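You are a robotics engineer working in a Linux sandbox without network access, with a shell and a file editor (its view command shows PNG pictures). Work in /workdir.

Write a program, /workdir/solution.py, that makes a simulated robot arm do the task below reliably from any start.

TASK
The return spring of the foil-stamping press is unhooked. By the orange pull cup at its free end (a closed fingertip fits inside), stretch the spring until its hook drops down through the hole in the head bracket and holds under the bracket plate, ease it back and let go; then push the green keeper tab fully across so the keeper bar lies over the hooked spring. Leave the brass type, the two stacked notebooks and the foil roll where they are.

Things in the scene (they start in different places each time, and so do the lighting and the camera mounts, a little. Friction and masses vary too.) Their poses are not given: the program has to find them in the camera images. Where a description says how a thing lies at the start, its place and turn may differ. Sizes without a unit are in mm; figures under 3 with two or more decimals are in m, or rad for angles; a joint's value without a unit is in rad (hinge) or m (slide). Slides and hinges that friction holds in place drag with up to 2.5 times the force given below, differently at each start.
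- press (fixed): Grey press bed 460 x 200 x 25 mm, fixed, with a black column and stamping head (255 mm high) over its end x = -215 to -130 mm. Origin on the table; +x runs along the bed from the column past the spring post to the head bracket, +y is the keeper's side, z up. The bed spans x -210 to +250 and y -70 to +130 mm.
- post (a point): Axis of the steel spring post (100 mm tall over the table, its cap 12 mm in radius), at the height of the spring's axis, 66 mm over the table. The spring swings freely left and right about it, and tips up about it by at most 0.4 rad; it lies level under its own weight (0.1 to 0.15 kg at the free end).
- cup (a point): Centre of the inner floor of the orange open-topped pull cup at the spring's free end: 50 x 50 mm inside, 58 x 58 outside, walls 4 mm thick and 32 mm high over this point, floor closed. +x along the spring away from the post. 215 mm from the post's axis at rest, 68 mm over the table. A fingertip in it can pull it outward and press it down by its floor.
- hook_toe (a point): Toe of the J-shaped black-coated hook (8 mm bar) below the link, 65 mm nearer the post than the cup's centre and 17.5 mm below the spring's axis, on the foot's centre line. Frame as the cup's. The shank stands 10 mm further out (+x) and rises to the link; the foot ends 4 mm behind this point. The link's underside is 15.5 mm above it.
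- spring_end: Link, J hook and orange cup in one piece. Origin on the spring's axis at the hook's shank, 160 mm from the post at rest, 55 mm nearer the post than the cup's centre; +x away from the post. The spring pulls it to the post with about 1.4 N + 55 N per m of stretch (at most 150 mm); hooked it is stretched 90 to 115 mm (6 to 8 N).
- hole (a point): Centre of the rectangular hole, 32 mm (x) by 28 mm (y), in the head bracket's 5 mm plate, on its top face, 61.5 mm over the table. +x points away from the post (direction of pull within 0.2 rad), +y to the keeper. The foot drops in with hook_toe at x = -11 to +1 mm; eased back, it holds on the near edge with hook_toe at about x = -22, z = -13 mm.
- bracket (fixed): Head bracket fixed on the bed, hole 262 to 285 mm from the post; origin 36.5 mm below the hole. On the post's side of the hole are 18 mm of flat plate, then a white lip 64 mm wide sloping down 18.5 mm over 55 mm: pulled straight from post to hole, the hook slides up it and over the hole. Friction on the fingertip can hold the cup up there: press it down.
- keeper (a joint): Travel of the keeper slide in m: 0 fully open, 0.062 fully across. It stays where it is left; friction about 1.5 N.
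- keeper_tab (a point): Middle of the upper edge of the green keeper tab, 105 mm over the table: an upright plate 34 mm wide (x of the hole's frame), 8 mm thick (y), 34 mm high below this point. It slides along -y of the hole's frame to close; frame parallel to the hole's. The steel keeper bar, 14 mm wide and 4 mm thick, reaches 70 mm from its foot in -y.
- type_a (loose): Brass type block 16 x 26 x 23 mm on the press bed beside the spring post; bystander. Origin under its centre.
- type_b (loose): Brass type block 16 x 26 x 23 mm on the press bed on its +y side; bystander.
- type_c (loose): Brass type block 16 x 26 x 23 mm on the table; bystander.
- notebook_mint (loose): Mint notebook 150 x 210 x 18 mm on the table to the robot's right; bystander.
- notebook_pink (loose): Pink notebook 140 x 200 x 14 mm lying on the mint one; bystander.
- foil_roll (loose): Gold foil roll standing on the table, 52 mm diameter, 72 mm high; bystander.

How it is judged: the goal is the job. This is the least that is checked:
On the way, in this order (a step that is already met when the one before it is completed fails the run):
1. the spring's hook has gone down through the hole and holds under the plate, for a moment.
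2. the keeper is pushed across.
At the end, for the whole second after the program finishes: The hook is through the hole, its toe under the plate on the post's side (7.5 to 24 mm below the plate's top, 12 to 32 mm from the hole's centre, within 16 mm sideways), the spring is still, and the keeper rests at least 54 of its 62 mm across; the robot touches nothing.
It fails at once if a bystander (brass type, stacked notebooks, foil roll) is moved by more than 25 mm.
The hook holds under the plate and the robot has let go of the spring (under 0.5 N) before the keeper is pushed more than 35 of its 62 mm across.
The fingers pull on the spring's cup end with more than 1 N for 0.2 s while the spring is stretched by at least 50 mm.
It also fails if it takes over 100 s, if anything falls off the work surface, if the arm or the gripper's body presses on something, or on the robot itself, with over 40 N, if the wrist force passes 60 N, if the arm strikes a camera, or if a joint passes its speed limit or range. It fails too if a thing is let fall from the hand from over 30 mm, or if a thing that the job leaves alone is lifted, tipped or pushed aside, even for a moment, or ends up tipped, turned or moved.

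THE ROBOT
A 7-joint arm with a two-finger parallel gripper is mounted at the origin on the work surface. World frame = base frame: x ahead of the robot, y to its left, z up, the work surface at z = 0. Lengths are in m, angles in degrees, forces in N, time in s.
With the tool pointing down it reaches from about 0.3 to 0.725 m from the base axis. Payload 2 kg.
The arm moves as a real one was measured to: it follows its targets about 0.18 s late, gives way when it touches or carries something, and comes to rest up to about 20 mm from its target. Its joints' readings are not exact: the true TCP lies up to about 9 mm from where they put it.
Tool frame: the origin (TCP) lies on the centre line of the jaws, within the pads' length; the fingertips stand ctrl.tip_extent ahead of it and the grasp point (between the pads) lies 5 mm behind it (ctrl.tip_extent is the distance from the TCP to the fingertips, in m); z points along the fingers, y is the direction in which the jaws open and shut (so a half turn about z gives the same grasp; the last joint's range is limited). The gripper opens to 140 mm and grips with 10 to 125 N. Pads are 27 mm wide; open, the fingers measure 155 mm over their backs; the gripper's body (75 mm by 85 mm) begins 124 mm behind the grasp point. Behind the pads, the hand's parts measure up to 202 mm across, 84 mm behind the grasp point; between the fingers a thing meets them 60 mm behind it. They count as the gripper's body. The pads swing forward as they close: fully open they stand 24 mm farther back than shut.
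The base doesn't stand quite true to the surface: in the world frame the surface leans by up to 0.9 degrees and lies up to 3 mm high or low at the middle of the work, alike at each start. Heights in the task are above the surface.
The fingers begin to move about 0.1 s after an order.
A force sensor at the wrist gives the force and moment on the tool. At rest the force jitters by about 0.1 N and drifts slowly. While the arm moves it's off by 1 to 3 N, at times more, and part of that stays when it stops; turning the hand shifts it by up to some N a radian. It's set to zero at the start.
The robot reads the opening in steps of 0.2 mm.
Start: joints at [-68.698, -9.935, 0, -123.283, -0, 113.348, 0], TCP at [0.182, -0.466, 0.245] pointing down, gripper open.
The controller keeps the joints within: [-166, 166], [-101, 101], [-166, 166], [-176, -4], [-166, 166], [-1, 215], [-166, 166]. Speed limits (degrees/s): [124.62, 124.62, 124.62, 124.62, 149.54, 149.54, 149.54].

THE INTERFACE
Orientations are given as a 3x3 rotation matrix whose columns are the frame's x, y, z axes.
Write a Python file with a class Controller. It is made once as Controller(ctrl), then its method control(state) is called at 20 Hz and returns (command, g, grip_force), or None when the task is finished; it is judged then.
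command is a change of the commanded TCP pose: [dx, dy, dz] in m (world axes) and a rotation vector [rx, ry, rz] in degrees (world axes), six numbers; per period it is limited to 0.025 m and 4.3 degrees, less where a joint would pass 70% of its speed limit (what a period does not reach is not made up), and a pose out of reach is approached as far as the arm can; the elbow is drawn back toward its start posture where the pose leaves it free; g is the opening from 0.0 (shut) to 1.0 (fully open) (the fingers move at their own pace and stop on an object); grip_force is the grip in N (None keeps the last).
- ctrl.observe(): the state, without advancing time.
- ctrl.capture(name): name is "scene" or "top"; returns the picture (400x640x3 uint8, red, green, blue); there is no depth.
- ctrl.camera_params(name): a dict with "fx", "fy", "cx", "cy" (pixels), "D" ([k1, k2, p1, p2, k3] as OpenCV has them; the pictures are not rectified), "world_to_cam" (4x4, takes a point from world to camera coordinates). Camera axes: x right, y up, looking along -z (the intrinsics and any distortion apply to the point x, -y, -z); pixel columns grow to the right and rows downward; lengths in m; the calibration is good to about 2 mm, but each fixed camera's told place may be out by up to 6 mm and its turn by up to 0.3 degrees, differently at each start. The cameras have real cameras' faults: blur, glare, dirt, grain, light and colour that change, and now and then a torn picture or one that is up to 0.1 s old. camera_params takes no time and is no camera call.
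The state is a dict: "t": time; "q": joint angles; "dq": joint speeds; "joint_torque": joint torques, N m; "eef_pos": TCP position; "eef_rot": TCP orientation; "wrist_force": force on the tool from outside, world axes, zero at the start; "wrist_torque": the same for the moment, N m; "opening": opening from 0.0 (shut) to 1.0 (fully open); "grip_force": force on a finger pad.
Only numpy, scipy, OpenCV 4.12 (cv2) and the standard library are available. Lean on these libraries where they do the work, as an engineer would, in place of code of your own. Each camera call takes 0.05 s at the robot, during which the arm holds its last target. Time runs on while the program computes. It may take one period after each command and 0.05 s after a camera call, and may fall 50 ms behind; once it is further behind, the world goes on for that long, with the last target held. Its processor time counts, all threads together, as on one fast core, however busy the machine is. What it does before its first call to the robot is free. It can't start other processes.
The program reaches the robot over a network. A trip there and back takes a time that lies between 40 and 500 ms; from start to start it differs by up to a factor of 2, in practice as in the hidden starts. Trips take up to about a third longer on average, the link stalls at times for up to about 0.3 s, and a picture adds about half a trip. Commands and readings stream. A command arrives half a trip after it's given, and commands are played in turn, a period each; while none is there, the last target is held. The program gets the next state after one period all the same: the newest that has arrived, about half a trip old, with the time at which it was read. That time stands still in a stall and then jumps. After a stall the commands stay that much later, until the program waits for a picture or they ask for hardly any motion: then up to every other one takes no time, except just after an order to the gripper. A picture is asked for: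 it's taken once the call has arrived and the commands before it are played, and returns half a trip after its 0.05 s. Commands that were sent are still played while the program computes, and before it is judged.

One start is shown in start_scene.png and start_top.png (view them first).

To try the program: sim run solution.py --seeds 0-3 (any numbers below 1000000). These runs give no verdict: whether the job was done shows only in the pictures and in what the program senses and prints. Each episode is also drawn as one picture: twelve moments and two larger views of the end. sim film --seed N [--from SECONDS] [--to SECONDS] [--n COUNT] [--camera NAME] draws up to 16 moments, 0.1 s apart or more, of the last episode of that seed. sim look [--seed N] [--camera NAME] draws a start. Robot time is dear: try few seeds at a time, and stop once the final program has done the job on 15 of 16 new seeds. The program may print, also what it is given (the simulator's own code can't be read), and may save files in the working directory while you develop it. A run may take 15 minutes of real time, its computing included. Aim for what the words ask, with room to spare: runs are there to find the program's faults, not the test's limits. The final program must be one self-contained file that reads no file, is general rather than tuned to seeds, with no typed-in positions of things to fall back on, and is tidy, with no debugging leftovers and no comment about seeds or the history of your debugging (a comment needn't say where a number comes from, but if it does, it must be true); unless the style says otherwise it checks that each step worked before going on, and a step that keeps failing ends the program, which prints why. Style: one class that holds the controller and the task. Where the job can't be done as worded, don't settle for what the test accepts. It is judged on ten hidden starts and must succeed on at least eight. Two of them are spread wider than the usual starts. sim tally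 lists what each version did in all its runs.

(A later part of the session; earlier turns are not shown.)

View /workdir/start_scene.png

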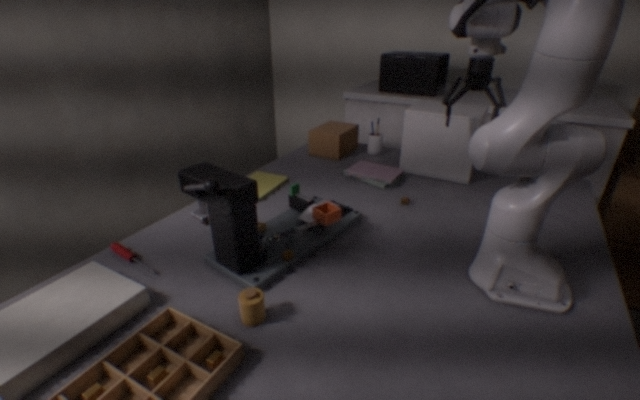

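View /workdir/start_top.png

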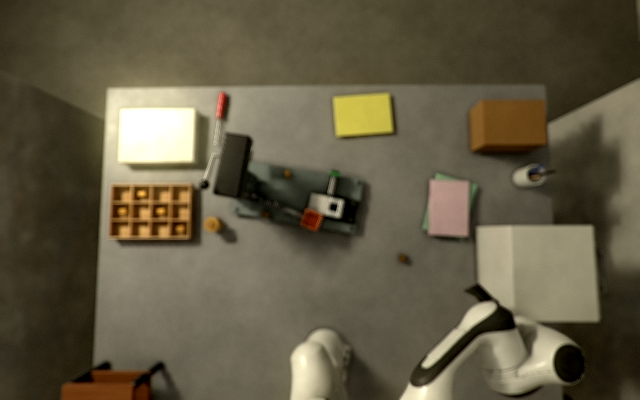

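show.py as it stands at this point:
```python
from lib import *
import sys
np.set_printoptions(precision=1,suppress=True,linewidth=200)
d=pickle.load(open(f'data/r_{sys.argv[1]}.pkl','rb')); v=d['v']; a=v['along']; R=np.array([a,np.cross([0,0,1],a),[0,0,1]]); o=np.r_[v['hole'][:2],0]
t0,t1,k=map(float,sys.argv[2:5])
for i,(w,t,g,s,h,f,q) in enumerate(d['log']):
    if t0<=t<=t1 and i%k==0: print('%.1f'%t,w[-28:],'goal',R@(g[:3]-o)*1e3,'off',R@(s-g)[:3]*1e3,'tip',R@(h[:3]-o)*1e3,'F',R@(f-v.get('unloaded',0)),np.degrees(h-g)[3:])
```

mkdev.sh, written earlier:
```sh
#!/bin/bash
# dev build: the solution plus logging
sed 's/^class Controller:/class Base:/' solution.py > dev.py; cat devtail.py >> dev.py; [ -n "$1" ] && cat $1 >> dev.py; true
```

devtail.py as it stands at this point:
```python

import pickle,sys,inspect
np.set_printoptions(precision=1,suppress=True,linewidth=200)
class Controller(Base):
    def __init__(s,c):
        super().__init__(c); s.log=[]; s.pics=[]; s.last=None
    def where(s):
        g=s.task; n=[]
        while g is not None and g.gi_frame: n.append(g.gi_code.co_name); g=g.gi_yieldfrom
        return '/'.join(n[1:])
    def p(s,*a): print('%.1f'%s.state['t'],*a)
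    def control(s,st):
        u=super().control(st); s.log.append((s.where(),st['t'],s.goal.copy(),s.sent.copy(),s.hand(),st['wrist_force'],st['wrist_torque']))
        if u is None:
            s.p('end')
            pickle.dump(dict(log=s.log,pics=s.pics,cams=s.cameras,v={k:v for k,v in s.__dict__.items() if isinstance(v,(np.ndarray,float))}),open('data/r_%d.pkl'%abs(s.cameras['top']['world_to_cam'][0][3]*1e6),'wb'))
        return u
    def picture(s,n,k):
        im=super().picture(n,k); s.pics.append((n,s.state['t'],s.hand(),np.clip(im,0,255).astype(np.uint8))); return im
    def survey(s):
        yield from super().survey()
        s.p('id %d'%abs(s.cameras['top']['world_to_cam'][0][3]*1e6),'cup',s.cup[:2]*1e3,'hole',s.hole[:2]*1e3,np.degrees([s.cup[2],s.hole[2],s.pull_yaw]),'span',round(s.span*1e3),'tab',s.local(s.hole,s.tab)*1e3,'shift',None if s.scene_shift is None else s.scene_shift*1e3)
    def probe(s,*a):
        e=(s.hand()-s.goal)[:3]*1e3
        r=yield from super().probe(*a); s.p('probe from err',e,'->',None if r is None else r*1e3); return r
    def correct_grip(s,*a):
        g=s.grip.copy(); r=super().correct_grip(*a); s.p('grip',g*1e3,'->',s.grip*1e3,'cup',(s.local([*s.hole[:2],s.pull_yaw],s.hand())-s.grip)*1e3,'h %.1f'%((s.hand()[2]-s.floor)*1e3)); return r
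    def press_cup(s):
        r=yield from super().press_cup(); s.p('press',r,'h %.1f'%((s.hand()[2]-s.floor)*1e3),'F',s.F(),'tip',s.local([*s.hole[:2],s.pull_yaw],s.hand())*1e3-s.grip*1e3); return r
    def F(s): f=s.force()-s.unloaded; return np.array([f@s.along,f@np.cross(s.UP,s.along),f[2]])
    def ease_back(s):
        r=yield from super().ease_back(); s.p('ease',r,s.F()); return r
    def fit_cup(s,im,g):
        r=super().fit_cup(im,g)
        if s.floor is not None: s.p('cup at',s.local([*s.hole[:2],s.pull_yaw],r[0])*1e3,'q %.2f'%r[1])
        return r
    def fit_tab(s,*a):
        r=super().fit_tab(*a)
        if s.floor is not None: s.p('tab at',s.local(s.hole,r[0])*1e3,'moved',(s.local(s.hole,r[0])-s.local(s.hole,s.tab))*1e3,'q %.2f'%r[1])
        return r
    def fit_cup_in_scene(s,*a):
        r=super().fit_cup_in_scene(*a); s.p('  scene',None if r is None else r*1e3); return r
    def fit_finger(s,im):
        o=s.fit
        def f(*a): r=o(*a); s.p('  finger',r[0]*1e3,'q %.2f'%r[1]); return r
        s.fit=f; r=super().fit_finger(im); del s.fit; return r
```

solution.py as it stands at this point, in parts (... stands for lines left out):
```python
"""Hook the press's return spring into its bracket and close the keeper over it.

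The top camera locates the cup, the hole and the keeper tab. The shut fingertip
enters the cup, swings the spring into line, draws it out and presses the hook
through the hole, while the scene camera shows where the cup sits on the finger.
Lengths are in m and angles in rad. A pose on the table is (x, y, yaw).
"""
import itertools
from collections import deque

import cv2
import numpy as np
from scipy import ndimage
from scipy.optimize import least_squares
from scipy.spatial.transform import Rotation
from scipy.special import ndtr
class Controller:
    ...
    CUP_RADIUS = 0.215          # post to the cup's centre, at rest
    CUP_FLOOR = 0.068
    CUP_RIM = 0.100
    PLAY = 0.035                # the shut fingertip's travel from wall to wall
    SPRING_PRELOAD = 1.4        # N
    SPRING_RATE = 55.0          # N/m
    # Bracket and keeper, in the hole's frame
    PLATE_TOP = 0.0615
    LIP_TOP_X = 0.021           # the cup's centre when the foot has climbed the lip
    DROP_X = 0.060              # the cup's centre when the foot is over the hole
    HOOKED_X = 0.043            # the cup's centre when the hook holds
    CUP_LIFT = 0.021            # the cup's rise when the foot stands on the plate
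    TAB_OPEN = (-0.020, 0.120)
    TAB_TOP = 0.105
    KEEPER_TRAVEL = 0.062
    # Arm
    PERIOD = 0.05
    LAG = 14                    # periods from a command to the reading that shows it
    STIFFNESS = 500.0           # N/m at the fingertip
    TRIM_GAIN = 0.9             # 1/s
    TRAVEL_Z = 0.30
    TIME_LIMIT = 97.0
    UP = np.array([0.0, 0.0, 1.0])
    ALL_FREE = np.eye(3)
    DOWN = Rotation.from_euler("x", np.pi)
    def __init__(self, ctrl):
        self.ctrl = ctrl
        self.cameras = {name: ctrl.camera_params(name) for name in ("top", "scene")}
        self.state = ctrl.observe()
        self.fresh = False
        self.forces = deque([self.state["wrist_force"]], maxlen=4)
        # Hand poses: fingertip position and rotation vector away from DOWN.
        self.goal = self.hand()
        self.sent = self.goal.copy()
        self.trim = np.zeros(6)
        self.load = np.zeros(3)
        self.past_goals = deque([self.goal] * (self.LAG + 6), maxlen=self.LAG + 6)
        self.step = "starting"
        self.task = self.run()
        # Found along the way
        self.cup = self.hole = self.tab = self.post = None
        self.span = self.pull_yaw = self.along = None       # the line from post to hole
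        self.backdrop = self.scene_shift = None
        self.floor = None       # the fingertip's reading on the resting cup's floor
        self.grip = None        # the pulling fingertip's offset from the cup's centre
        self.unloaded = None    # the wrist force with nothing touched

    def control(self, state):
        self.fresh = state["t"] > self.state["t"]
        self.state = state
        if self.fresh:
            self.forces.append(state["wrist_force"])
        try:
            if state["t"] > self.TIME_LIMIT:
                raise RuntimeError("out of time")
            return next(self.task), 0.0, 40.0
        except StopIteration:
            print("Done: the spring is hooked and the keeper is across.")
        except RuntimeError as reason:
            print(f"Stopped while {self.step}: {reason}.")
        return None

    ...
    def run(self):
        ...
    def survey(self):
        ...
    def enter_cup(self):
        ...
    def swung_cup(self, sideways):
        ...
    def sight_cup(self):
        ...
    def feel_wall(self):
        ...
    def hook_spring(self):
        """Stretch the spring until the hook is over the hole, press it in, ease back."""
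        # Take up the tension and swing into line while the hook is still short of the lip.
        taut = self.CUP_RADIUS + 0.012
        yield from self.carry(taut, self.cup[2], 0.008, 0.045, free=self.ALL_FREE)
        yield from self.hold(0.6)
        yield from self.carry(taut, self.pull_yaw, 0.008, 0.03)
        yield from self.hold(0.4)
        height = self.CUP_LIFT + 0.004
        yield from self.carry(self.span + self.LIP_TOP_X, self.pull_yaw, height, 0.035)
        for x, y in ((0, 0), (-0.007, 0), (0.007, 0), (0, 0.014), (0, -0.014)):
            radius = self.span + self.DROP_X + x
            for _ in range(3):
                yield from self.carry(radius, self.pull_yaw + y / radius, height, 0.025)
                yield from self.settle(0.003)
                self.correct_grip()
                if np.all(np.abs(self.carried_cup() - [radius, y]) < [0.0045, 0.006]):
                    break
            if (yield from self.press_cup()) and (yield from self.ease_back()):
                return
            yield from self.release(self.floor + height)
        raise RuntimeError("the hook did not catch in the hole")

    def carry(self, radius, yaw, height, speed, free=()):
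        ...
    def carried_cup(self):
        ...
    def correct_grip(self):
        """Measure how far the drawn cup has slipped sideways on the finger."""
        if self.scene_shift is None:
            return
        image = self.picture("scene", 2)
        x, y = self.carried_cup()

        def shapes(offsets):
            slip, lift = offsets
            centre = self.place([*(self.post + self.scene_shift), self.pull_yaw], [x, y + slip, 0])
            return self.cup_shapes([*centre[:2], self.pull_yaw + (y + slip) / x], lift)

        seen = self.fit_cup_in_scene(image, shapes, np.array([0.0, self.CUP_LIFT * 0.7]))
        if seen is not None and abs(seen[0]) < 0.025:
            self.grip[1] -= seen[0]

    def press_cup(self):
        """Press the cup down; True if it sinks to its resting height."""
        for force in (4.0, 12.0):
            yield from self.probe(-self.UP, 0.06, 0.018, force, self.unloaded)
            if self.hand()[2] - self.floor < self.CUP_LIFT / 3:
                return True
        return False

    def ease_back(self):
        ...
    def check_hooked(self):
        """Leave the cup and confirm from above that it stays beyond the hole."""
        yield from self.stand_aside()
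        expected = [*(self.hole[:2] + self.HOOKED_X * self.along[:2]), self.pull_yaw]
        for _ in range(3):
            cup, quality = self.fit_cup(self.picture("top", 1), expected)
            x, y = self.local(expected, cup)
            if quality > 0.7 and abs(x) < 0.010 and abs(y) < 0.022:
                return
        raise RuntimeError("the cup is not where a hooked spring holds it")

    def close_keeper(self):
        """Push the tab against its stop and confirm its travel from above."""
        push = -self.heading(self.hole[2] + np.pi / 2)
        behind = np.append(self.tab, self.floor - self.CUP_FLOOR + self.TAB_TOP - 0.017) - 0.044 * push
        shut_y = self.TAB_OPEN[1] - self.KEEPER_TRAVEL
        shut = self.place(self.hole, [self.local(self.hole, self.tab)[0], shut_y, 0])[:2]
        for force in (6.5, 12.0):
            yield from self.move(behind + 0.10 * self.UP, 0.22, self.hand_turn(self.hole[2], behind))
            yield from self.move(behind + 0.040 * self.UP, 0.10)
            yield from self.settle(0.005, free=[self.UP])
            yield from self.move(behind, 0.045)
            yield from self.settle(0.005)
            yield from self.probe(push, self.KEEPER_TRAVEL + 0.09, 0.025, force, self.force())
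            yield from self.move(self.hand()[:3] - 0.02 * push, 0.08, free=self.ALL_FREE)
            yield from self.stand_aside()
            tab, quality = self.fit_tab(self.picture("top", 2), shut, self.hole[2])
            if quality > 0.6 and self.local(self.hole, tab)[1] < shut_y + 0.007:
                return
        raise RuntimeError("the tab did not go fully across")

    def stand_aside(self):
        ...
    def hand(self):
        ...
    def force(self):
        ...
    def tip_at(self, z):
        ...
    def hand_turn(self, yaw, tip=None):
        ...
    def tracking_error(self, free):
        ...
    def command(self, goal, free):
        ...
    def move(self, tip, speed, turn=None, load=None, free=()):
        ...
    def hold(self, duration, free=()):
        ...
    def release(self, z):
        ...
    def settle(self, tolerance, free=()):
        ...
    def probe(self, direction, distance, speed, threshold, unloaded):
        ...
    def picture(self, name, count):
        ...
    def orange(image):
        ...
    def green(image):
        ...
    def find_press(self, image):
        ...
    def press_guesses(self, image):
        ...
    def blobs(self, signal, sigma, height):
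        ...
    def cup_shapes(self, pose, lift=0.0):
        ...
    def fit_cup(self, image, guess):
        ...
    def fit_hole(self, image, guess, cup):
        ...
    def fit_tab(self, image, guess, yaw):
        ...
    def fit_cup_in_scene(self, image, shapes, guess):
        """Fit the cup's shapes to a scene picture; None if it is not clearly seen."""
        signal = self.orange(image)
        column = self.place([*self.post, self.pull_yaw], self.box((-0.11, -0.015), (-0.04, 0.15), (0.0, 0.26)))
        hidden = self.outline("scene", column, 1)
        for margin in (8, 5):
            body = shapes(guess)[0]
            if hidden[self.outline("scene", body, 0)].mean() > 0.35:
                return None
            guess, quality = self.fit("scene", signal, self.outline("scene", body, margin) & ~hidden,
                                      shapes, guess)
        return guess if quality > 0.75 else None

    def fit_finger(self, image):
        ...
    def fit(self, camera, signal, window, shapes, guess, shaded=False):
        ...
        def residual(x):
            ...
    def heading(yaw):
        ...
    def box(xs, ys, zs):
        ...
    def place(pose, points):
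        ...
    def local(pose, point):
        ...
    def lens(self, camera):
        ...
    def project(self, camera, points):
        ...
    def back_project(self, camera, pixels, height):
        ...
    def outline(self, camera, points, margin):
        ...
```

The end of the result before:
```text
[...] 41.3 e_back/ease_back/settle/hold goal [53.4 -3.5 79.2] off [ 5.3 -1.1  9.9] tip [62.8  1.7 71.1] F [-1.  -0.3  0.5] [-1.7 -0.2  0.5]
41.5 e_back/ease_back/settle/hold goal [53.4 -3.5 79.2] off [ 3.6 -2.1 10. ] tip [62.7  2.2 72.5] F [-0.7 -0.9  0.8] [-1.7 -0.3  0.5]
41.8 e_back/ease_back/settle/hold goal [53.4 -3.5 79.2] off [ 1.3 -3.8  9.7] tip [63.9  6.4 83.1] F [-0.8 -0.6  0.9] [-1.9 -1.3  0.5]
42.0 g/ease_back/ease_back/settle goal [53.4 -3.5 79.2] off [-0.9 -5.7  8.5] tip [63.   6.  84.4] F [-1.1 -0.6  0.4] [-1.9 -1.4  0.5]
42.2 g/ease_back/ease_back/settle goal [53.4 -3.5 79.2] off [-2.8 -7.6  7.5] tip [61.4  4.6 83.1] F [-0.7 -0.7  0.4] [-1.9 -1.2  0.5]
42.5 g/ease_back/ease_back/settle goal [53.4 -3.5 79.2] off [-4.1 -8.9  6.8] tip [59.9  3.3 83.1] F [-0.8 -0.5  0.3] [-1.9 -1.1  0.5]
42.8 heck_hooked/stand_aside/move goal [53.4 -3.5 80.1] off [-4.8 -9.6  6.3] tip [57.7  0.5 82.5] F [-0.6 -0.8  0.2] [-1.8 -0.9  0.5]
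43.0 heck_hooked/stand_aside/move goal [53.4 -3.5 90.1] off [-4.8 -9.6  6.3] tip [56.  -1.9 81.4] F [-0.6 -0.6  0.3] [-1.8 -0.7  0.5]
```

```bash
cd /workdir; python3 - <<'E'
s=open('solution.py').read()
s=s.replace("    LIP_TOP_X = 0.021           # the cup's centre when the foot has climbed the lip\n","    LIFTED_X = 0.006            # the cup's centre when the foot nears the lip's top\n")
s=s.replace("""        height = self.CUP_LIFT + 0.004
        yield from self.carry(self.span + self.LIP_TOP_X""","""        # The finger's friction lifts the cup ahead of the lip, so that the hook does not bind on it.
        height = self.CUP_LIFT + 0.012
        yield from self.carry(self.span + self.LIFTED_X""")
s=s.replace("self.probe(-self.UP, 0.06, 0.018, force","self.probe(-self.UP, 0.075, 0.018, force")
s=s.replace("np.array([0.0, self.CUP_LIFT * 0.7])","np.array([0.0, self.CUP_LIFT])")
open('solution.py','w').write(s)
t=open('devtail.py').read()
t=t.replace("    def press_cup(s):\n","    def press_cup(s):\n        s.p('max pull %.1f'%max((s.unloaded-l[5])@s.along for l in s.log if l[0].startswith('hook_spring')))\n")
open('devtail.py','w').write(t)
E
./mkdev.sh; sim run dev.py --seeds 1; sim run dev.py --seeds 18-20
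```

```text
seed 1: ran (59.59 s, 0.32 s of it while the program computed)
  peaks (forces smoothed over 0.04 s; joint_speed as a share of its limit): {'wrist_N': 15.91, 'joint_speed': 0.34}
  printed:
    3.9   scene [ 2.1 -2.5]
    3.9 id 2300 cup [543.1  55.1] hole [601.9   6.4] [-91.8 -79.  -78.8] span 269 tab [-18.9 118.5] shift [ 2.1 -2.5]
    9.4   scene [0.5]
    9.4   finger [-2.3] q 0.98
    15.3 probe from err [-1.5  0.6 -0.8] -> [547.3  56.4  71.4]
    19.2 probe from err [ 0.  -0.2 -5. ] -> [552.7  62.1  79.9]
    30.1   scene [ 4.2 15.9]
    30.1 grip [27.9  3.7] -> [27.9 -0.5] cup [58.8  3.5] h 31.2
    30.1 max pull 8.5
    33.6 probe from err [-0.9  1.1 -1.8] -> [624.6 -78.7  79.6]
    33.6 press True h 6.1 F [-8.6 -2.3  8.8] tip [60.6  9.4]
    37.7 ease True [-0.9 -0.3  0.3]
    41.8 cup at [44.2  9.1] q 0.96
    52.3 probe from err [-0.4 -1.6  1.8] -> [681.9  42.7  92.8]
    58.1 tab at [-20.1  57.7] moved [ -1.2 -60.8] q 0.86
    Done: the spring is hooked and the keeper is across.
    58.1 end
seed 1 drawn, picture: /workdir/pics/film_40_1.png
1 run
seed 18: ran (64.06 s, 0.23 s of it while the program computed)
  peaks (forces smoothed over 0.04 s; joint_speed as a share of its limit): {'wrist_N': 15.06, 'joint_speed': 0.35}
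  printed:
    3.8   scene [-8.3  2.6]
    3.8 id 15513 cup [426.6 -58. ] hole [ 466.9 -143.1] [-116.8  -98.4 -101.5] span 283 tab [-22.4 118. ] shift [-8.3  2.6]
    8.7   scene [0.1]
    8.7   finger [0.7] q 0.98
    14.9 probe from err [-1.4  0.8  0.9] -> [428.1 -59.3  69.3]
    19.0 probe from err [ 0.1  0.3 -4. ] -> [437.2 -48.8  80.2]
    30.9   scene [12.3 19.3]
    30.9 grip [22.   1.9] -> [ 22.  -10.5] cup [59.2 10.8] h 33.1
    35.0   scene [ 2.8 19.6]
    35.0 grip [ 22.  -10.5] -> [ 22.  -13.3] cup [59.4  1.6] h 33.5
    35.0 max pull 8.6
    39.0 probe from err [-1.1  0.9  0.5] -> [ 440.5 -221.4   73.9]
    39.0 press True h -0.4 F [-8.1 -0.9  9.4] tip [60.3  5.8]
    42.9 ease True [0.5 0.5 0. ]
    46.5 cup at [42.4 -4.1] q 0.97
    57.1 probe from err [-0.8 -1.2  1.8] -> [ 548.  -133.1   90.7]
    62.5 tab at [-22.7  58.3] moved [ -0.4 -59.7] q 0.93
    Done: the spring is hooked and the keeper is across.
    62.5 end
seed 19: ran (67.91 s, 0.37 s of it while the program computed)
  peaks (forces smoothed over 0.04 s; joint_speed as a share of its limit): {'wrist_N': 17.06, 'joint_speed': 0.34}
  printed:
    4.6   scene [-7.4  5.1]
    4.6 id 27966 cup [464.5 -94.7] hole [ 516.6 -165.1] [-115.5  -99.4  -98.7] span 268 tab [-21.8 112.4] shift [-7.4  5.1]
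    9.8   scene [-0.1]
    9.8   finger [3.2] q 0.97
    16.0 probe from err [-1.1  1.   0.9] -> [463.5 -96.9  69.4]
    20.5 probe from err [-1.2  1.8 -4.4] -> [473.9 -87.5  81.2]
    32.9   scene [ 6.5 20.9]
    32.9 grip [24.6  0.2] -> [24.6 -6.4] cup [58.9  6.1] h 32.6
    37.7   scene [ 0.5 20.4]
    37.7 grip [24.6 -6.4] -> [24.6 -6.9] cup [59.  0.] h 31.8
    37.7 max pull 7.7
    41.6 probe from err [-0.4  1.1 -1.2] -> [ 498.1 -249.1   74.7]
    41.6 press True h 1.7 F [-7.8 -1.1  8.4] tip [61.9  4.3]
    46.0 ease True [ 0.3 -0.   0.1]
    49.7 cup at [45.3  2.2] q 0.93
    60.5 probe from err [-1.2 -1.8  1.9] -> [ 596.7 -155.8   92.6]
    66.3 tab at [-21.   58.6] moved [  0.8 -53.9] q 0.95
    Done: the spring is hooked and the keeper is across.
    66.3 end
seed 20: ran (68.54 s, 0.39 s of it while the program computed)
  peaks (forces smoothed over 0.04 s; joint_speed as a share of its limit): {'wrist_N': 25.42, 'joint_speed': 0.33}
  printed:
    4.8   scene [-2.9  1.9]
    4.8 id 39866 cup [ 438.6 -178.2] hole [ 470.2 -237.5] [-100.9  -83.5  -91.9] span 271 tab [-21.8 117.8] shift [-2.9  1.9]
    9.6   scene [-0.4]
    9.6   finger [-3.4] q 0.96
    15.9 probe from err [-1.2  1.5 -0.4] -> [ 443.2 -177.2   68.8]
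    20.7 probe from err [-1.4 -0.8 -4.5] -> [ 454.6 -160.3   76.9]
    31.0   scene [ 8.4 20.7]
    31.0 grip [14.6  4.7] -> [14.6 -3.7] cup [62.5  7.7] h 31.3
    35.5   scene [ 2.2 24.1]
    35.5 grip [14.6 -3.7] -> [14.6 -6. ] cup [57.2 -0.1] h 34.2
    35.5 max pull 7.6
    39.4 probe from err [-2.3  2.9  1.2] -> [ 466.5 -312.6   76.4]
    41.2 probe from err [ 4.5 -2.  32.5] -> [ 469.4 -313.9   68.8]
    41.2 press True h -0.2 F [-10.5  -3.3  21.2] tip [62.3  8.2]
    46.3 ease True [ 0.7 -0.3 -0. ]
    50.3 cup at [43.1  1.1] q 0.95
    61.0 probe from err [-1.3 -2.1  1.5] -> [ 546.1 -205.5   91.2]
    67.0 tab at [-22.2  58.3] moved [ -0.4 -59.5] q 0.86
    Done: the spring is hooked and the keeper is across.
    67.0 end
seed 18 drawn, picture: /workdir/pics/film_43_18.png
seed 19 drawn, picture: /workdir/pics/film_43_19.png
seed 20 drawn, picture: /workdir/pics/film_43_20.png
3 run
```

```bash
cd /workdir; python3 show.py 15513 13 31 5 | cut -c1-170
```

```text
13.1 enter_cup/probe/probe goal [-74.9 -57.   68.7] off [ 0.6  1.7 -0.1] tip [-74.6 -56.8  84.4] F [ 0.1 -0.1  0.2] [0.1 0.3 0.3]
13.3 enter_cup/probe/probe goal [-74.9 -57.   64.2] off [ 0.6  1.7 -0.1] tip [-74.6 -56.8  81.3] F [-0.  -0.   0.1] [0.1 0.3 0.3]
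13.6 enter_cup/probe/probe goal [-74.9 -57.   59.7] off [ 0.5  1.6 -0.1] tip [-74.7 -56.9  75.9] F [ 0.1 -0.1  0.4] [0.1 0.2 0.3]
13.9 enter_cup/probe/probe goal [-74.9 -57.   55.2] off [ 0.5  1.6 -0.1] tip [-74.7 -56.9  71.1] F [-0.2 -0.1 -0. ] [0.1 0.2 0.3]
14.1 enter_cup/probe/probe goal [-74.9 -57.   50.7] off [ 0.4  1.4 -0.1] tip [-74.4 -55.2  69.4] F [0.6 0.1 2.9] [ 0.1 -0.1  0.2]
14.4 enter_cup/probe/probe/hold goal [-74.9 -57.   50.7] off [ 0.4  1.4 -0.1] tip [-74.1 -53.1  68.3] F [ 0.5 -0.1  5. ] [ 0.  -0.4  0.2]
14.6 enter_cup/probe/probe/hold goal [-74.9 -57.   50.7] off [ 0.4  1.4 -0.1] tip [-73.7 -50.9  67.4] F [ 0.2 -0.8  7.3] [ 0.  -0.8  0.2]
14.9 enter_cup/release/move goal [-74.9 -57.   51.6] off [ 0.4  1.4 -0.1] tip [-73.4 -49.3  66.7] F [ 0.9 -0.8  8.7] [ 0.  -1.1  0.2]
15.1 enter_cup/release/move goal [-74.9 -57.   73.7] off [ 0.4  1.4 -0.1] tip [-73.4 -49.2  66.8] F [ 0.8 -0.7  8.7] [ 0.  -1.1  0.3]
15.4 enter_cup/release/hold goal [-74.9 -57.   81.3] off [ 0.4  1.4 -0.1] tip [-73.4 -49.2  66.8] F [ 0.8 -0.8  8.7] [ 0.  -1.1  0.3]
15.6 enter_cup/release/hold goal [-74.9 -57.   81.3] off [ 0.4  1.4 -0.1] tip [-73.4 -49.2  66.8] F [ 0.9 -0.8  8.7] [ 0.  -1.1  0.3]
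15.8 enter_cup/release/hold goal [-74.9 -57.   81.3] off [ 0.4  1.4 -0.1] tip [-73.  -48.2  70.6] F [0.2 0.3 0.4] [ 0.  -1.4  0.2]
16.1 enter_cup/feel_wall/move goal [-74.8 -55.4  80.8] off [ 0.4  1.4 -0.1] tip [-74.9 -50.3  75.1] F [-0.3  0.4  0.2] [ 0.  -1.3  0.3]
16.4 enter_cup/feel_wall/move goal [-74.6 -50.6  79.4] off [ 0.4  1.4 -0.1] tip [-74.8 -50.4  75.3] F [-0.1  0.4  0.1] [ 0.  -1.3  0.3]
16.6 er_cup/feel_wall/probe/probe goal [-78.1 -49.5  79.3] off [0.2 0.3 1. ] tip [-74.8 -50.3  75.3] F [-0.1  0.3  0. ] [ 0.1 -1.3  0.3]
16.9 er_cup/feel_wall/probe/probe goal [-82.4 -48.4  79.3] off [ 0.  -0.3  2.1] tip [-74.8 -50.3  75.3] F [-0.1  0.3  0.1] [ 0.1 -1.3  0.2]
17.1 er_cup/feel_wall/probe/probe goal [-86.8 -47.3  79.3] off [-0.  -0.6  2.8] tip [-74.7 -48.4  76.7] F [-0.2  0.2  0.3] [ 0.1 -1.4  0.2]
17.4 er_cup/feel_wall/probe/probe goal [-91.2 -46.2  79.3] off [-0.2 -1.   3.3] tip [-78.1 -47.6  77.6] F [-0.1  0.1 -0.1] [ 0.1 -1.5  0.2]
17.6 er_cup/feel_wall/probe/probe goal [-95.5 -45.1  79.3] off [-0.2 -1.3  3.5] tip [-81.2 -47.4  78.5] F [-0.4 -0.2  0.3] [ 0.1 -1.5  0.2]
17.9 er_cup/feel_wall/probe/probe goal [-99.9 -44.   79.3] off [-0.3 -1.5  3.4] tip [-86.  -46.7  80.3] F [1.4 0.4 0.3] [ 0.1 -1.4  0.2]
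18.1 er_cup/feel_wall/probe/probe goal [-104.3  -42.9   79.3] off [-0.3 -1.5  3.2] tip [-86.3 -47.7  80.3] F [ 2.7 -0.4  0.5] [-0.  -1.1  0.1]
18.4 p/feel_wall/probe/probe/hold goal [-106.   -42.5   79.3] off [-0.3 -1.4  3.1] tip [-86.6 -48.1  80.2] F [ 4.4 -0.9  0.5] [-0.2 -0.9  0.1]
18.6 p/feel_wall/probe/probe/hold goal [-106.   -42.5   79.3] off [-0.3 -1.4  3.1] tip [-86.8 -48.6  80.2] F [ 6.1 -1.6  1.1] [-0.5 -0.6  0.1]
18.9 p/feel_wall/probe/probe/hold goal [-106.   -42.5   79.3] off [-0.3 -1.4  3.1] tip [-87.  -48.7  80.1] F [ 7.8 -2.   1.4] [-0.8 -0.4  0.1]
19.1 hook_spring/carry/move goal [-103.2  -43.2   79.2] off [-0.1 -1.5  3.1] tip [-86.9 -48.7  80. ] F [ 7.7 -2.   1.7] [-0.9 -0.3  0. ]
19.4 hook_spring/carry/move goal [-92.6 -45.8  78.9] off [ 0.6 -1.6  3.1] tip [-87.  -48.7  80.1] F [ 7.9 -2.1  1.7] [-1.  -0.3 -0.1]
19.6 hook_spring/carry/move goal [-76.8 -49.8  78.4] off [ 1.5 -1.9  3.1] tip [-87.  -48.8  80.1] F [ 8.1 -2.1  1.7] [-1.  -0.3 -0.4]
19.8 hook_spring/carry/move goal [-60.1 -54.   77.9] off [ 2.5 -2.1  3.1] tip [-86.8 -48.8  80.1] F [ 6.3 -2.   1.4] [-1.  -0.3 -0.7]
20.1 hook_spring/carry/move goal [-47.  -57.3  77.5] off [ 3.4 -2.3  3.1] tip [-85.5 -48.7  80.1] F [-0.4  0.2  0.3] [-0.9 -0.2 -1.2]
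20.4 hook_spring/carry/move goal [-41.  -58.8  77.3] off [ 3.7 -2.4  3.1] tip [-77.  -48.   80.1] F [-0.2  0.5  0.1] [-0.7 -0.2 -1.8]
20.6 hook_spring/hold goal [-40.8 -58.9  77.3] off [ 3.6 -3.   3. ] tip [-59.4 -50.2  77.9] F [-0.1 -0.  -0.5] [-0.4  0.2 -1.7]
20.9 hook_spring/hold goal [-40.8 -58.9  77.3] off [ 3.4 -3.9  3.2] tip [-48.3 -52.9  76.7] F [-1.5  0.4  0. ] [-0.3  0.4 -1.5]
21.1 hook_spring/carry/move goal [-40.7 -58.5  77.3] off [ 3.5 -4.7  3.3] tip [-44.4 -55.   76.8] F [-1.6  0.4 -0.3] [-0.2  0.4 -1.4]
21.4 hook_spring/carry/move goal [-40.3 -54.6  77.3] off [ 4.2 -5.3  3.4] tip [-44.2 -55.8  76.8] F [-1.8  0.6 -0.2] [-0.2  0.4 -2.2]
21.6 hook_spring/carry/move goal [-39.4 -46.9  77.3] off [ 5.  -5.8  3.5] tip [-43.8 -56.7  76.8] F [-1.8  0.6 -0.3] [-0.2  0.4 -3.9]
21.9 hook_spring/carry/move goal [-38.2 -36.5  77.3] off [ 5.6 -5.8  3.6] tip [-43.1 -57.3  76.9] F [-2.1  0.6 -0.4] [-0.2  0.4 -6. ]
22.1 hook_spring/carry/move goal [-36.9 -25.   77.3] off [ 6.1 -5.6  3.7] tip [-41.9 -57.3  76.9] F [-1.9  0.5 -0.5] [-0.2  0.4 -7.5]
22.4 hook_spring/carry/move goal [-35.6 -14.   77.3] off [ 6.3 -4.5  3.7] tip [-40.6 -56.1  77.7] F [-2.5 -0.1 -1.2] [-0.2  0.3 -8.2]
22.6 hook_spring/carry/move goal [-34.5  -5.1  77.3] off [ 6.5 -2.8  3.3] tip [-39.1 -48.4  79.8] F [-2.   0.4 -1.2] [-0.3 -0.1 -7.8]
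22.9 hook_spring/carry/move goal [-33.9   0.4  77.3] off [ 6.5 -1.1  2.8] tip [-37.1 -36.6  79.5] F [-1.6  0.  -1.1] [-0.4 -0.2 -6.4]
23.1 hook_spring/hold goal [-33.7   1.9  77.3] off [6.3 0.3 2.4] tip [-35.  -23.5  78.7] F [-2.1  0.1 -1.8] [-0.5 -0.3 -4. ]
23.4 hook_spring/hold goal [-33.7   1.9  77.3] off [6.  1.8 2.2] tip [-33.2 -12.2  77.9] F [-2.   0.4 -1.4] [-0.6 -0.4 -2. ]
23.6 hook_spring/carry/move goal [-32.8   1.9  77.7] off [5.7 2.4 2.1] tip [-31.9  -3.7  77.4] F [-1.7  0.1 -0.4] [-0.7 -0.5 -0.8]
23.9 hook_spring/carry/move goal [-27.5   1.9  79.8] off [5.7 2.9 2.1] tip [-31.3  -0.1  77.2] F [-1.8  0.3 -0.4] [-0.7 -0.6 -0.6]
24.1 hook_spring/carry/move goal [-18.3   1.9  83.6] off [6.2 3.1 2.2] tip [-31.2   1.2  77.2] F [-1.6  0.2 -0.4] [-0.7 -0.6 -0.6]
24.4 hook_spring/carry/move goal [-6.6  1.9 88.3] off [7.3 3.2 2.4] tip [-30.7   2.4  77.4] F [-2.   0.2 -0.7] [-0.6 -0.7 -0.6]
24.6 hook_spring/carry/move goal [ 5.7  1.9 93.3] off [8.6 2.9 2.7] tip [-25.8   3.4  78. ] F [-2.1  0.1 -1.5] [-0.6 -0.7 -0.5]
24.9 hook_spring/carry/move goal [16.7  1.9 97.7] off [9.5 2.5 3.4] tip [-17.1   3.8  80.3] F [-3.2  0.4 -1.6] [-0.5 -0.6 -0.4]
25.1 hook_spring/carry/move goal [ 24.5   1.9 100.9] off [9.9 2.  4.2] tip [-6.7  4.2 83.6] F [-3.4  0.3 -1.7] [-0.4 -0.4 -0.3]
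25.4 hook_spring/carry/move goal [ 27.9   1.9 102.3] off [10.   1.4  5.2] tip [ 5.   4.6 87.3] F [-4.3 -0.3 -2. ] [-0.2 -0.2 -0.2]
25.6 hook_spring/carry/move goal [ 29.1   1.9 102.3] off [9.8 0.8 6.4] tip [16.1  4.8 91.3] F [-4.8  0.2 -1.7] [-0.1 -0.  -0.2]
25.9 hook_spring/carry/move goal [ 33.4   1.9 102.3] off [9.9 0.1 7.7] tip [22.2  4.8 93.8] F [-4.3  0.2 -2.1] [ 0.   0.1 -0.2]
26.1 hook_spring/carry/move goal [ 40.4   1.9 102.3] off [10.9 -0.5  9.1] tip [25.4  4.7 95.3] F [-5.1  0.  -2. ] [ 0.1  0.2 -0.2]
26.3 hook_spring/carry/move goal [ 49.3   1.9 102.3] off [12.3 -1.  10.3] tip [25.9  4.4 95.7] F [-5.2 -0.1 -2. ] [ 0.1  0.2 -0.2]
26.6 hook_spring/carry/move goal [ 58.9   1.9 102.3] off [13.5 -1.4 11.6] tip [31.2  3.3 97.3] F [-5.2 -0.2 -2.3] [ 0.2  0.3 -0.1]
26.9 hook_spring/carry/move goal [ 67.9   1.9 102.3] off [14.6 -1.6 12.5] tip [38.4  2.5 98.7] F [-6.7  0.1 -1.6] [ 0.3  0.3 -0.1]
27.1 hook_spring/carry/move goal [ 75.4   1.9 102.3] off [15.4 -1.8 13.1] tip [ 45.9   2.2 100.6] F [-6.6  0.2 -2.6] [ 0.4  0.2 -0. ]
27.4 hook_spring/carry/move goal [ 80.3   1.9 102.3] off [15.7 -1.6 13.3] tip [ 55.8   0.6 101.7] F [-6.9  0.2 -2.7] [0.4 0.3 0. ]
27.6 hook_spring/carry/move goal [ 82.    1.9 102.3] off [16.2 -1.2 13.3] tip [ 64.1  -0.3 103.3] F [-7.4  0.3 -2.6] [0.5 0.2 0. ]
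27.9 hook_spring/settle/hold goal [ 82.    1.9 102.3] off [16.5 -0.6 12.9] tip [ 70.4  -1.  104.4] F [-7.8  0.4 -2.1] [0.6 0.2 0. ]
28.1 hook_spring/settle/hold goal [ 82.    1.9 102.3] off [17.2  0.1 12.3] tip [ 74.9  -1.5 105.3] F [-7.8  0.1 -2.7] [0.6 0.2 0. ]
28.4 hook_spring/settle/hold goal [ 82.    1.9 102.3] off [18.2  0.9 11.6] tip [ 76.8  -1.7 105.6] F [-7.8  0.2 -2.6] [ 0.6  0.1 -0. ]
28.6 hook_spring/settle goal [ 82.    1.9 102.3] off [19.3  1.7 10.8] tip [ 77.4  -1.8 105.6] F [-7.9  0.2 -2.8] [ 0.6  0.1 -0. ]
28.9 hook_spring/settle goal [ 82.    1.9 102.3] off [20.3  2.5 10.1] tip [ 78.   -1.8 105.7] F [-7.8  0.1 -2.8] [ 0.6  0.1 -0.1]
29.1 hook_spring/settle goal [ 82.    1.9 102.3] off [21.1  3.3  9.4] tip [ 78.8  -1.7 105. ] F [-7.9  0.2 -2.8] [ 0.6  0.2 -0.1]
29.4 hook_spring/carry/move goal [ 82.    1.6 102.3] off [21.7  4.   9. ] tip [ 81.2   0.3 102.4] F [-7.8  0.2 -2.4] [ 0.6  0.4 -0.1]
```

```bash
cd /workdir; python3 - <<'E'
s=open('solution.py').read()
s=s.replace("((0, 0), (-0.007, 0), (0.007, 0), (0, 0.014), (0, -0.014))","((0, 0), (-0.007, -0.009), (0.007, 0.009), (0.007, -0.009))")
s=s.replace("""abs(y) < 0.022:
                return""","""abs(y) < 0.022:
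                print(f"Spring hooked: the cup rests {1000 * x:+.0f} mm along and "
                      f"{1000 * y:+.0f} mm across from its nominal place.")
                return""")
s=s.replace("""            if quality > 0.6 and self.local(self.hole, tab)[1] < shut_y + 0.007:
                return""","""            short = self.local(self.hole, tab)[1] - shut_y
            if quality > 0.6 and short < 0.007:
                print(f"Keeper shut: the tab rests {1000 * short:+.0f} mm from its nominal stop.")
                return""")
s=s.replace("""            print("Done: the spring is hooked and the keeper is across.")""","""            print("Done.")""")
s=s.replace("""        column = self.place([*self.post, self.pull_yaw], self.box((-0.11, -0.015), (-0.04, 0.15), (0.0, 0.26)))""","""        column = self.place([*self.post, self.pull_yaw],
                            self.box((-0.11, -0.015), (-0.04, 0.15), (0.0, 0.26)))""")
s=s.replace("""The top camera locates the cup, the hole and the keeper tab. The shut fingertip
enters the cup, swings the spring into line, draws it out and presses the hook
through the hole, while the scene camera shows where the cup sits on the finger.
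""","""The top camera locates the cup, the hole and the keeper tab. The shut fingertip
enters the cup, feels its floor and wall, swings the spring into line, draws it
out and presses the hook through the hole. The scene camera aims the finger at
the cup and shows how the cup sits on it. The top camera confirms the results.
""")
s=s.replace("""        self.trim = np.zeros(6)
        self.load = np.zeros(3)
""","""        self.trim = np.zeros(6)
        self.load = np.zeros(3)     # the force the arm is expected to exert
""")
s=s.replace("        self.fresh = False\n","        self.fresh = False          # whether the state is newer than the last one\n")
open('solution.py','w').write(s)
E
awk 'length>110' solution.py; sed -n 1,300p solution.py; sim run solution.py --seeds 100-103
```

```text
"""Hook the press's return spring into its bracket and close the keeper over it.

The top camera locates the cup, the hole and the keeper tab. The shut fingertip
enters the cup, feels its floor and wall, swings the spring into line, draws it
out and presses the hook through the hole. The scene camera aims the finger at
the cup and shows how the cup sits on it. The top camera confirms the results.
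Lengths are in m and angles in rad. A pose on the table is (x, y, yaw).
"""
import itertools
from collections import deque

import cv2
import numpy as np
from scipy import ndimage
from scipy.optimize import least_squares
from scipy.spatial.transform import Rotation
from scipy.special import ndtr


class Controller:
    """The task is one generator that yields a command per control period."""

    # Spring and cup
    CUP_RADIUS = 0.215          # post to the cup's centre, at rest
    CUP_FLOOR = 0.068
    CUP_RIM = 0.100
    PLAY = 0.035                # the shut fingertip's travel from wall to wall
    SPRING_PRELOAD = 1.4        # N
    SPRING_RATE = 55.0          # N/m
    # Bracket and keeper, in the hole's frame
    PLATE_TOP = 0.0615
    LIFTED_X = 0.006            # the cup's centre when the foot nears the lip's top
    DROP_X = 0.060              # the cup's centre when the foot is over the hole
    HOOKED_X = 0.043            # the cup's centre when the hook holds
    CUP_LIFT = 0.021            # the cup's rise when the foot stands on the plate
    TAB_OPEN = (-0.020, 0.120)
    TAB_TOP = 0.105
    KEEPER_TRAVEL = 0.062
    # Arm
    PERIOD = 0.05
    LAG = 14                    # periods from a command to the reading that shows it
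    STIFFNESS = 500.0           # N/m at the fingertip
    TRIM_GAIN = 0.9             # 1/s
    TRAVEL_Z = 0.30
    TIME_LIMIT = 97.0
    UP = np.array([0.0, 0.0, 1.0])
    ALL_FREE = np.eye(3)
    DOWN = Rotation.from_euler("x", np.pi)

    def __init__(self, ctrl):
        self.ctrl = ctrl
        self.cameras = {name: ctrl.camera_params(name) for name in ("top", "scene")}
        self.state = ctrl.observe()
        self.fresh = False          # whether the state is newer than the last one
        self.forces = deque([self.state["wrist_force"]], maxlen=4)
        # Hand poses: fingertip position and rotation vector away from DOWN.
        self.goal = self.hand()
        self.sent = self.goal.copy()
        self.trim = np.zeros(6)
        self.load = np.zeros(3)     # the force the arm is expected to exert
        self.past_goals = deque([self.goal] * (self.LAG + 6), maxlen=self.LAG + 6)
        self.step = "starting"
        self.task = self.run()
        # Found along the way
        self.cup = self.hole = self.tab = self.post = None
        self.span = self.pull_yaw = self.along = None       # the line from post to hole
        self.backdrop = self.scene_shift = None
        self.floor = None       # the fingertip's reading on the resting cup's floor
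        self.grip = None        # the pulling fingertip's offset from the cup's centre
        self.unloaded = None    # the wrist force with nothing touched

    def control(self, state):
        self.fresh = state["t"] > self.state["t"]
        self.state = state
        if self.fresh:
            self.forces.append(state["wrist_force"])
        try:
            if state["t"] > self.TIME_LIMIT:
                raise RuntimeError("out of time")
            return next(self.task), 0.0, 40.0
        except StopIteration:
            print("Done.")
        except RuntimeError as reason:
            print(f"Stopped while {self.step}: {reason}.")
        return None

    # ------------------------------------------------------------------ task

    def run(self):
        self.step = "finding the press"
        yield from self.survey()
        self.step = "entering the cup"
        yield from self.enter_cup()
        self.step = "hooking the spring"
        yield from self.hook_spring()
        yield from self.check_hooked()
        self.step = "closing the keeper"
        yield from self.close_keeper()

    def survey(self):
        """Find the cup, the hole and the tab, and from them the line of pull."""
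        yield from self.move(self.tip_at(z=self.TRAVEL_Z), 0.15)
        for _ in range(3):
            found = self.find_press(self.picture("top", 3))
            if found:
                break
        else:
            raise RuntimeError("the cup, hole and tab were not recognised")
        self.cup, self.hole, self.tab = found
        self.post = self.place(self.cup, [-self.CUP_RADIUS, 0, 0])[:2]
        span = self.hole[:2] - self.post
        self.span = np.linalg.norm(span)
        self.pull_yaw = np.arctan2(span[1], span[0])
        self.along = self.heading(self.pull_yaw)
        # The cameras disagree by a fixed shift, which the resting cup reveals.
        self.backdrop = self.picture("scene", 2)
        self.scene_shift = self.fit_cup_in_scene(
            self.backdrop, lambda shift: self.cup_shapes(self.cup + [*shift, 0]), np.zeros(2))

    def enter_cup(self):
        """Lower the fingertip to the cup's floor, shifting it if it meets the rim."""
        sighting = self.CUP_RIM + 0.060
        yield from self.move(self.place(self.cup, [0, 0, self.TRAVEL_Z - 0.06]), 0.22,
                             self.hand_turn(self.cup[2]))
        for x, y in ((0, 0), (0, 0.011), (0, -0.011), (0.013, 0), (-0.013, 0)):
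            yield from self.move(self.place(self.cup, [0, 0, sighting]), 0.10, free=self.ALL_FREE)
            yield from self.hold(0.4, self.ALL_FREE)
            miss = self.sight_cup()
            hover = self.place(self.cup, [x, y, self.CUP_RIM + 0.020]) - miss
            yield from self.move(hover, 0.06, free=[self.UP])
            yield from self.settle(0.003, free=[self.UP])
            self.unloaded = self.force()
            touch = yield from self.probe(-self.UP, 0.08, 0.018, 2.5, self.unloaded)
            if touch is None:
                yield from self.release(sighting)
                continue
            inside = touch[2] < (self.CUP_FLOOR + self.CUP_RIM) / 2
            yield from self.release(touch[2] + 0.012)
            # The cup has swung with whatever the pressing finger did sideways.
            across = self.local(self.cup, touch)[1]
            self.cup = self.swung_cup(self.local(self.cup, self.hand())[1] - across)
            if inside:
                self.floor = touch[2]
                self.grip = np.array([(yield from self.feel_wall()) + self.PLAY, across])
                return
        raise RuntimeError("the fingertip did not reach the cup's floor")

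    def swung_cup(self, sideways):
        """The resting cup's pose after swinging about the post."""
        yaw = self.cup[2] + sideways / self.CUP_RADIUS
        return np.append(self.post + self.CUP_RADIUS * self.heading(yaw)[:2], yaw)

    def sight_cup(self):
        """Refresh the cup's swing; return how far the finger is seen from where it is read."""
        if self.scene_shift is None:
            return np.zeros(3)
        image = self.picture("scene", 2)
        swing = self.fit_cup_in_scene(
            image, lambda y: self.cup_shapes(self.swung_cup(y[0]) + [*self.scene_shift, 0]), np.zeros(1))
        if swing is not None:
            self.cup = self.swung_cup(swing[0])
        return self.fit_finger(image)

    def feel_wall(self):
        """Touch the wall on the post's side, which does not give; return the tip's x in the cup."""
        yield from self.move(np.append(self.hand()[:2], self.floor + 0.010), 0.03, free=self.ALL_FREE)
        wall = yield from self.probe(-self.heading(self.cup[2]), 0.055, 0.018, 3.5, self.force())
        if wall is None:
            raise RuntimeError("the fingertip did not meet the cup's wall")
        return self.local(self.cup, wall)[0]

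    def hook_spring(self):
        """Stretch the spring until the hook is over the hole, press it in, ease back."""
        # Take up the tension and swing into line while the hook is still short of the lip.
        taut = self.CUP_RADIUS + 0.012
        yield from self.carry(taut, self.cup[2], 0.008, 0.045, free=self.ALL_FREE)
        yield from self.hold(0.6)
        yield from self.carry(taut, self.pull_yaw, 0.008, 0.03)
        yield from self.hold(0.4)
        # The finger's friction lifts the cup ahead of the lip, so that the hook does not bind on it.
        height = self.CUP_LIFT + 0.012
        yield from self.carry(self.span + self.LIFTED_X, self.pull_yaw, height, 0.035)
        for x, y in ((0, 0), (-0.007, -0.009), (0.007, 0.009), (0.007, -0.009)):
            radius = self.span + self.DROP_X + x
            for _ in range(3):
                yield from self.carry(radius, self.pull_yaw + y / radius, height, 0.025)
                yield from self.settle(0.003)
                self.correct_grip()
                if np.all(np.abs(self.carried_cup() - [radius, y]) < [0.0045, 0.006]):
                    break
            if (yield from self.press_cup()) and (yield from self.ease_back()):
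                return
            yield from self.release(self.floor + height)
        raise RuntimeError("the hook did not catch in the hole")

    def carry(self, radius, yaw, height, speed, free=()):
        """Move the cup to a distance and bearing from the post, the tip to a height over rest."""
        tip = self.place([*self.post, yaw], [radius + self.grip[0], self.grip[1], self.floor + height])
        tension = self.SPRING_PRELOAD + self.SPRING_RATE * (radius - self.CUP_RADIUS)
        yield from self.move(tip, speed, self.hand_turn(yaw), tension * self.heading(yaw), free)

    def carried_cup(self):
        """The drawn cup's offset from the post, along and across the line of pull."""
        return self.local([*self.post, self.pull_yaw], self.hand()) - self.grip

    def correct_grip(self):
        """Measure how far the drawn cup has slipped sideways on the finger."""
        if self.scene_shift is None:
            return
        image = self.picture("scene", 2)
        x, y = self.carried_cup()

        def shapes(offsets):
            slip, lift = offsets
            centre = self.place([*(self.post + self.scene_shift), self.pull_yaw], [x, y + slip, 0])
            return self.cup_shapes([*centre[:2], self.pull_yaw + (y + slip) / x], lift)

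        seen = self.fit_cup_in_scene(image, shapes, np.array([0.0, self.CUP_LIFT]))
        if seen is not None and abs(seen[0]) < 0.025:
            self.grip[1] -= seen[0]

    def press_cup(self):
        """Press the cup down; True if it sinks to its resting height."""
        for force in (4.0, 12.0):
            yield from self.probe(-self.UP, 0.075, 0.018, force, self.unloaded)
            if self.hand()[2] - self.floor < self.CUP_LIFT / 3:
                return True
        return False

    def ease_back(self):
        """Return to the middle of the hooked cup; True if the hook took the tension."""
        x = self.span + self.HOOKED_X + self.grip[0] - self.PLAY / 2
        y = self.local([*self.post, self.pull_yaw], self.goal)[1]
        centre = self.place([*self.post, self.pull_yaw], [x, y, self.floor - 0.006])
        yield from self.move(centre, 0.02, load=np.zeros(3), free=self.ALL_FREE)
        yield from self.move(self.tip_at(self.floor + 0.008), 0.03, free=self.ALL_FREE)
        yield from self.settle(0.006)
        return (self.unloaded - self.force()) @ self.along < 3.0

    def check_hooked(self):
        """Leave the cup and confirm from above that it stays beyond the hole."""
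        yield from self.stand_aside()
        expected = [*(self.hole[:2] + self.HOOKED_X * self.along[:2]), self.pull_yaw]
        for _ in range(3):
            cup, quality = self.fit_cup(self.picture("top", 1), expected)
            x, y = self.local(expected, cup)
            if quality > 0.7 and abs(x) < 0.010 and abs(y) < 0.022:
                print(f"Spring hooked: the cup rests {1000 * x:+.0f} mm along and "
                      f"{1000 * y:+.0f} mm across from its nominal place.")
                return
        raise RuntimeError("the cup is not where a hooked spring holds it")

    def close_keeper(self):
        """Push the tab against its stop and confirm its travel from above."""
        push = -self.heading(self.hole[2] + np.pi / 2)
        behind = np.append(self.tab, self.floor - self.CUP_FLOOR + self.TAB_TOP - 0.017) - 0.044 * push
        shut_y = self.TAB_OPEN[1] - self.KEEPER_TRAVEL
        shut = self.place(self.hole, [self.local(self.hole, self.tab)[0], shut_y, 0])[:2]
        for force in (6.5, 12.0):
            yield from self.move(behind + 0.10 * self.UP, 0.22, self.hand_turn(self.hole[2], behind))
            yield from self.move(behind + 0.040 * self.UP, 0.10)
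            yield from self.settle(0.005, free=[self.UP])
            yield from self.move(behind, 0.045)
            yield from self.settle(0.005)
            yield from self.probe(push, self.KEEPER_TRAVEL + 0.09, 0.025, force, self.force())
            yield from self.move(self.hand()[:3] - 0.02 * push, 0.08, free=self.ALL_FREE)
            yield from self.stand_aside()
            tab, quality = self.fit_tab(self.picture("top", 2), shut, self.hole[2])
            short = self.local(self.hole, tab)[1] - shut_y
            if quality > 0.6 and short < 0.007:
                print(f"Keeper shut: the tab rests {1000 * short:+.0f} mm from its nominal stop.")
                return
        raise RuntimeError("the tab did not go fully across")

    def stand_aside(self):
        """Rise and swing the arm out of the top camera's view of the bracket."""
        yield from self.move(self.tip_at(z=self.CUP_RIM + 0.07), 0.06, free=self.ALL_FREE)
        bearing = np.arctan2(self.hole[1], self.hole[0]) - 0.45
        tip = 0.42 * self.heading(bearing) + (self.TRAVEL_Z - 0.03) * self.UP
        yield from self.move(tip, 0.2, self.hand_turn(self.hole[2]))
        yield from self.hold(0.2)

    # ---------------------------------------------------------------- motion

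    def hand(self):
        """The measured hand pose."""
        rot = self.state["eef_rot"]
        turn = (Rotation.from_matrix(rot) * self.DOWN.inv()).as_rotvec()
        return np.append(self.state["eef_pos"] + self.ctrl.tip_extent * rot[:, 2], turn)

    def force(self):
        return np.mean(self.forces, axis=0)

    def tip_at(self, z):
        return np.append(self.goal[:2], z)

    def hand_turn(self, yaw, tip=None):
        """Fingers down with the jaws along yaw, leaning outward if the tip is far out."""
        turn = Rotation.from_rotvec((yaw % np.pi - np.pi / 2) * self.UP)
        if tip is not None:
seed 100: ran (60.81 s, 0.21 s of it while the program computed)
  peaks (forces smoothed over 0.04 s; joint_speed as a share of its limit): {'wrist_N': 15.37, 'joint_speed': 0.33}
  printed:
    Spring hooked: the cup rests +2 mm along and +6 mm across from its nominal place.
    Keeper shut: the tab rests +1 mm from its nominal stop.
    Done.
seed 101: ran (61.31 s, 0.25 s of it while the program computed)
  peaks (forces smoothed over 0.04 s; joint_speed as a share of its limit): {'wrist_N': 15.42, 'joint_speed': 0.33}
  printed:
    Spring hooked: the cup rests -3 mm along and +4 mm across from its nominal place.
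    Keeper shut: the tab rests +1 mm from its nominal stop.
    Done.
seed 102: ran (58.28 s, 0.18 s of it while the program computed)
  peaks (forces smoothed over 0.04 s; joint_speed as a share of its limit): {'wrist_N': 14.34, 'joint_speed': 0.34}
  printed:
    Spring hooked: the cup rests +1 mm along and +4 mm across from its nominal place.
    Keeper shut: the tab rests +3 mm from its nominal stop.
    Done.
seed 103: ran (10.75 s, 1.94 s of it while the program computed)
  peaks (forces smoothed over 0.04 s; joint_speed as a share of its limit): {'wrist_N': 1.64, 'joint_speed': 0.2}
  printed:
    Stopped while finding the press: the cup, hole and tab were not recognised.
seed 100 drawn, picture: /workdir/pics/film_47_100.png
seed 101 drawn, picture: /workdir/pics/film_47_101.png
seed 102 drawn, picture: /workdir/pics/film_47_102.png
seed 103 drawn, picture: /workdir/pics/film_47_103.png
4 run
```

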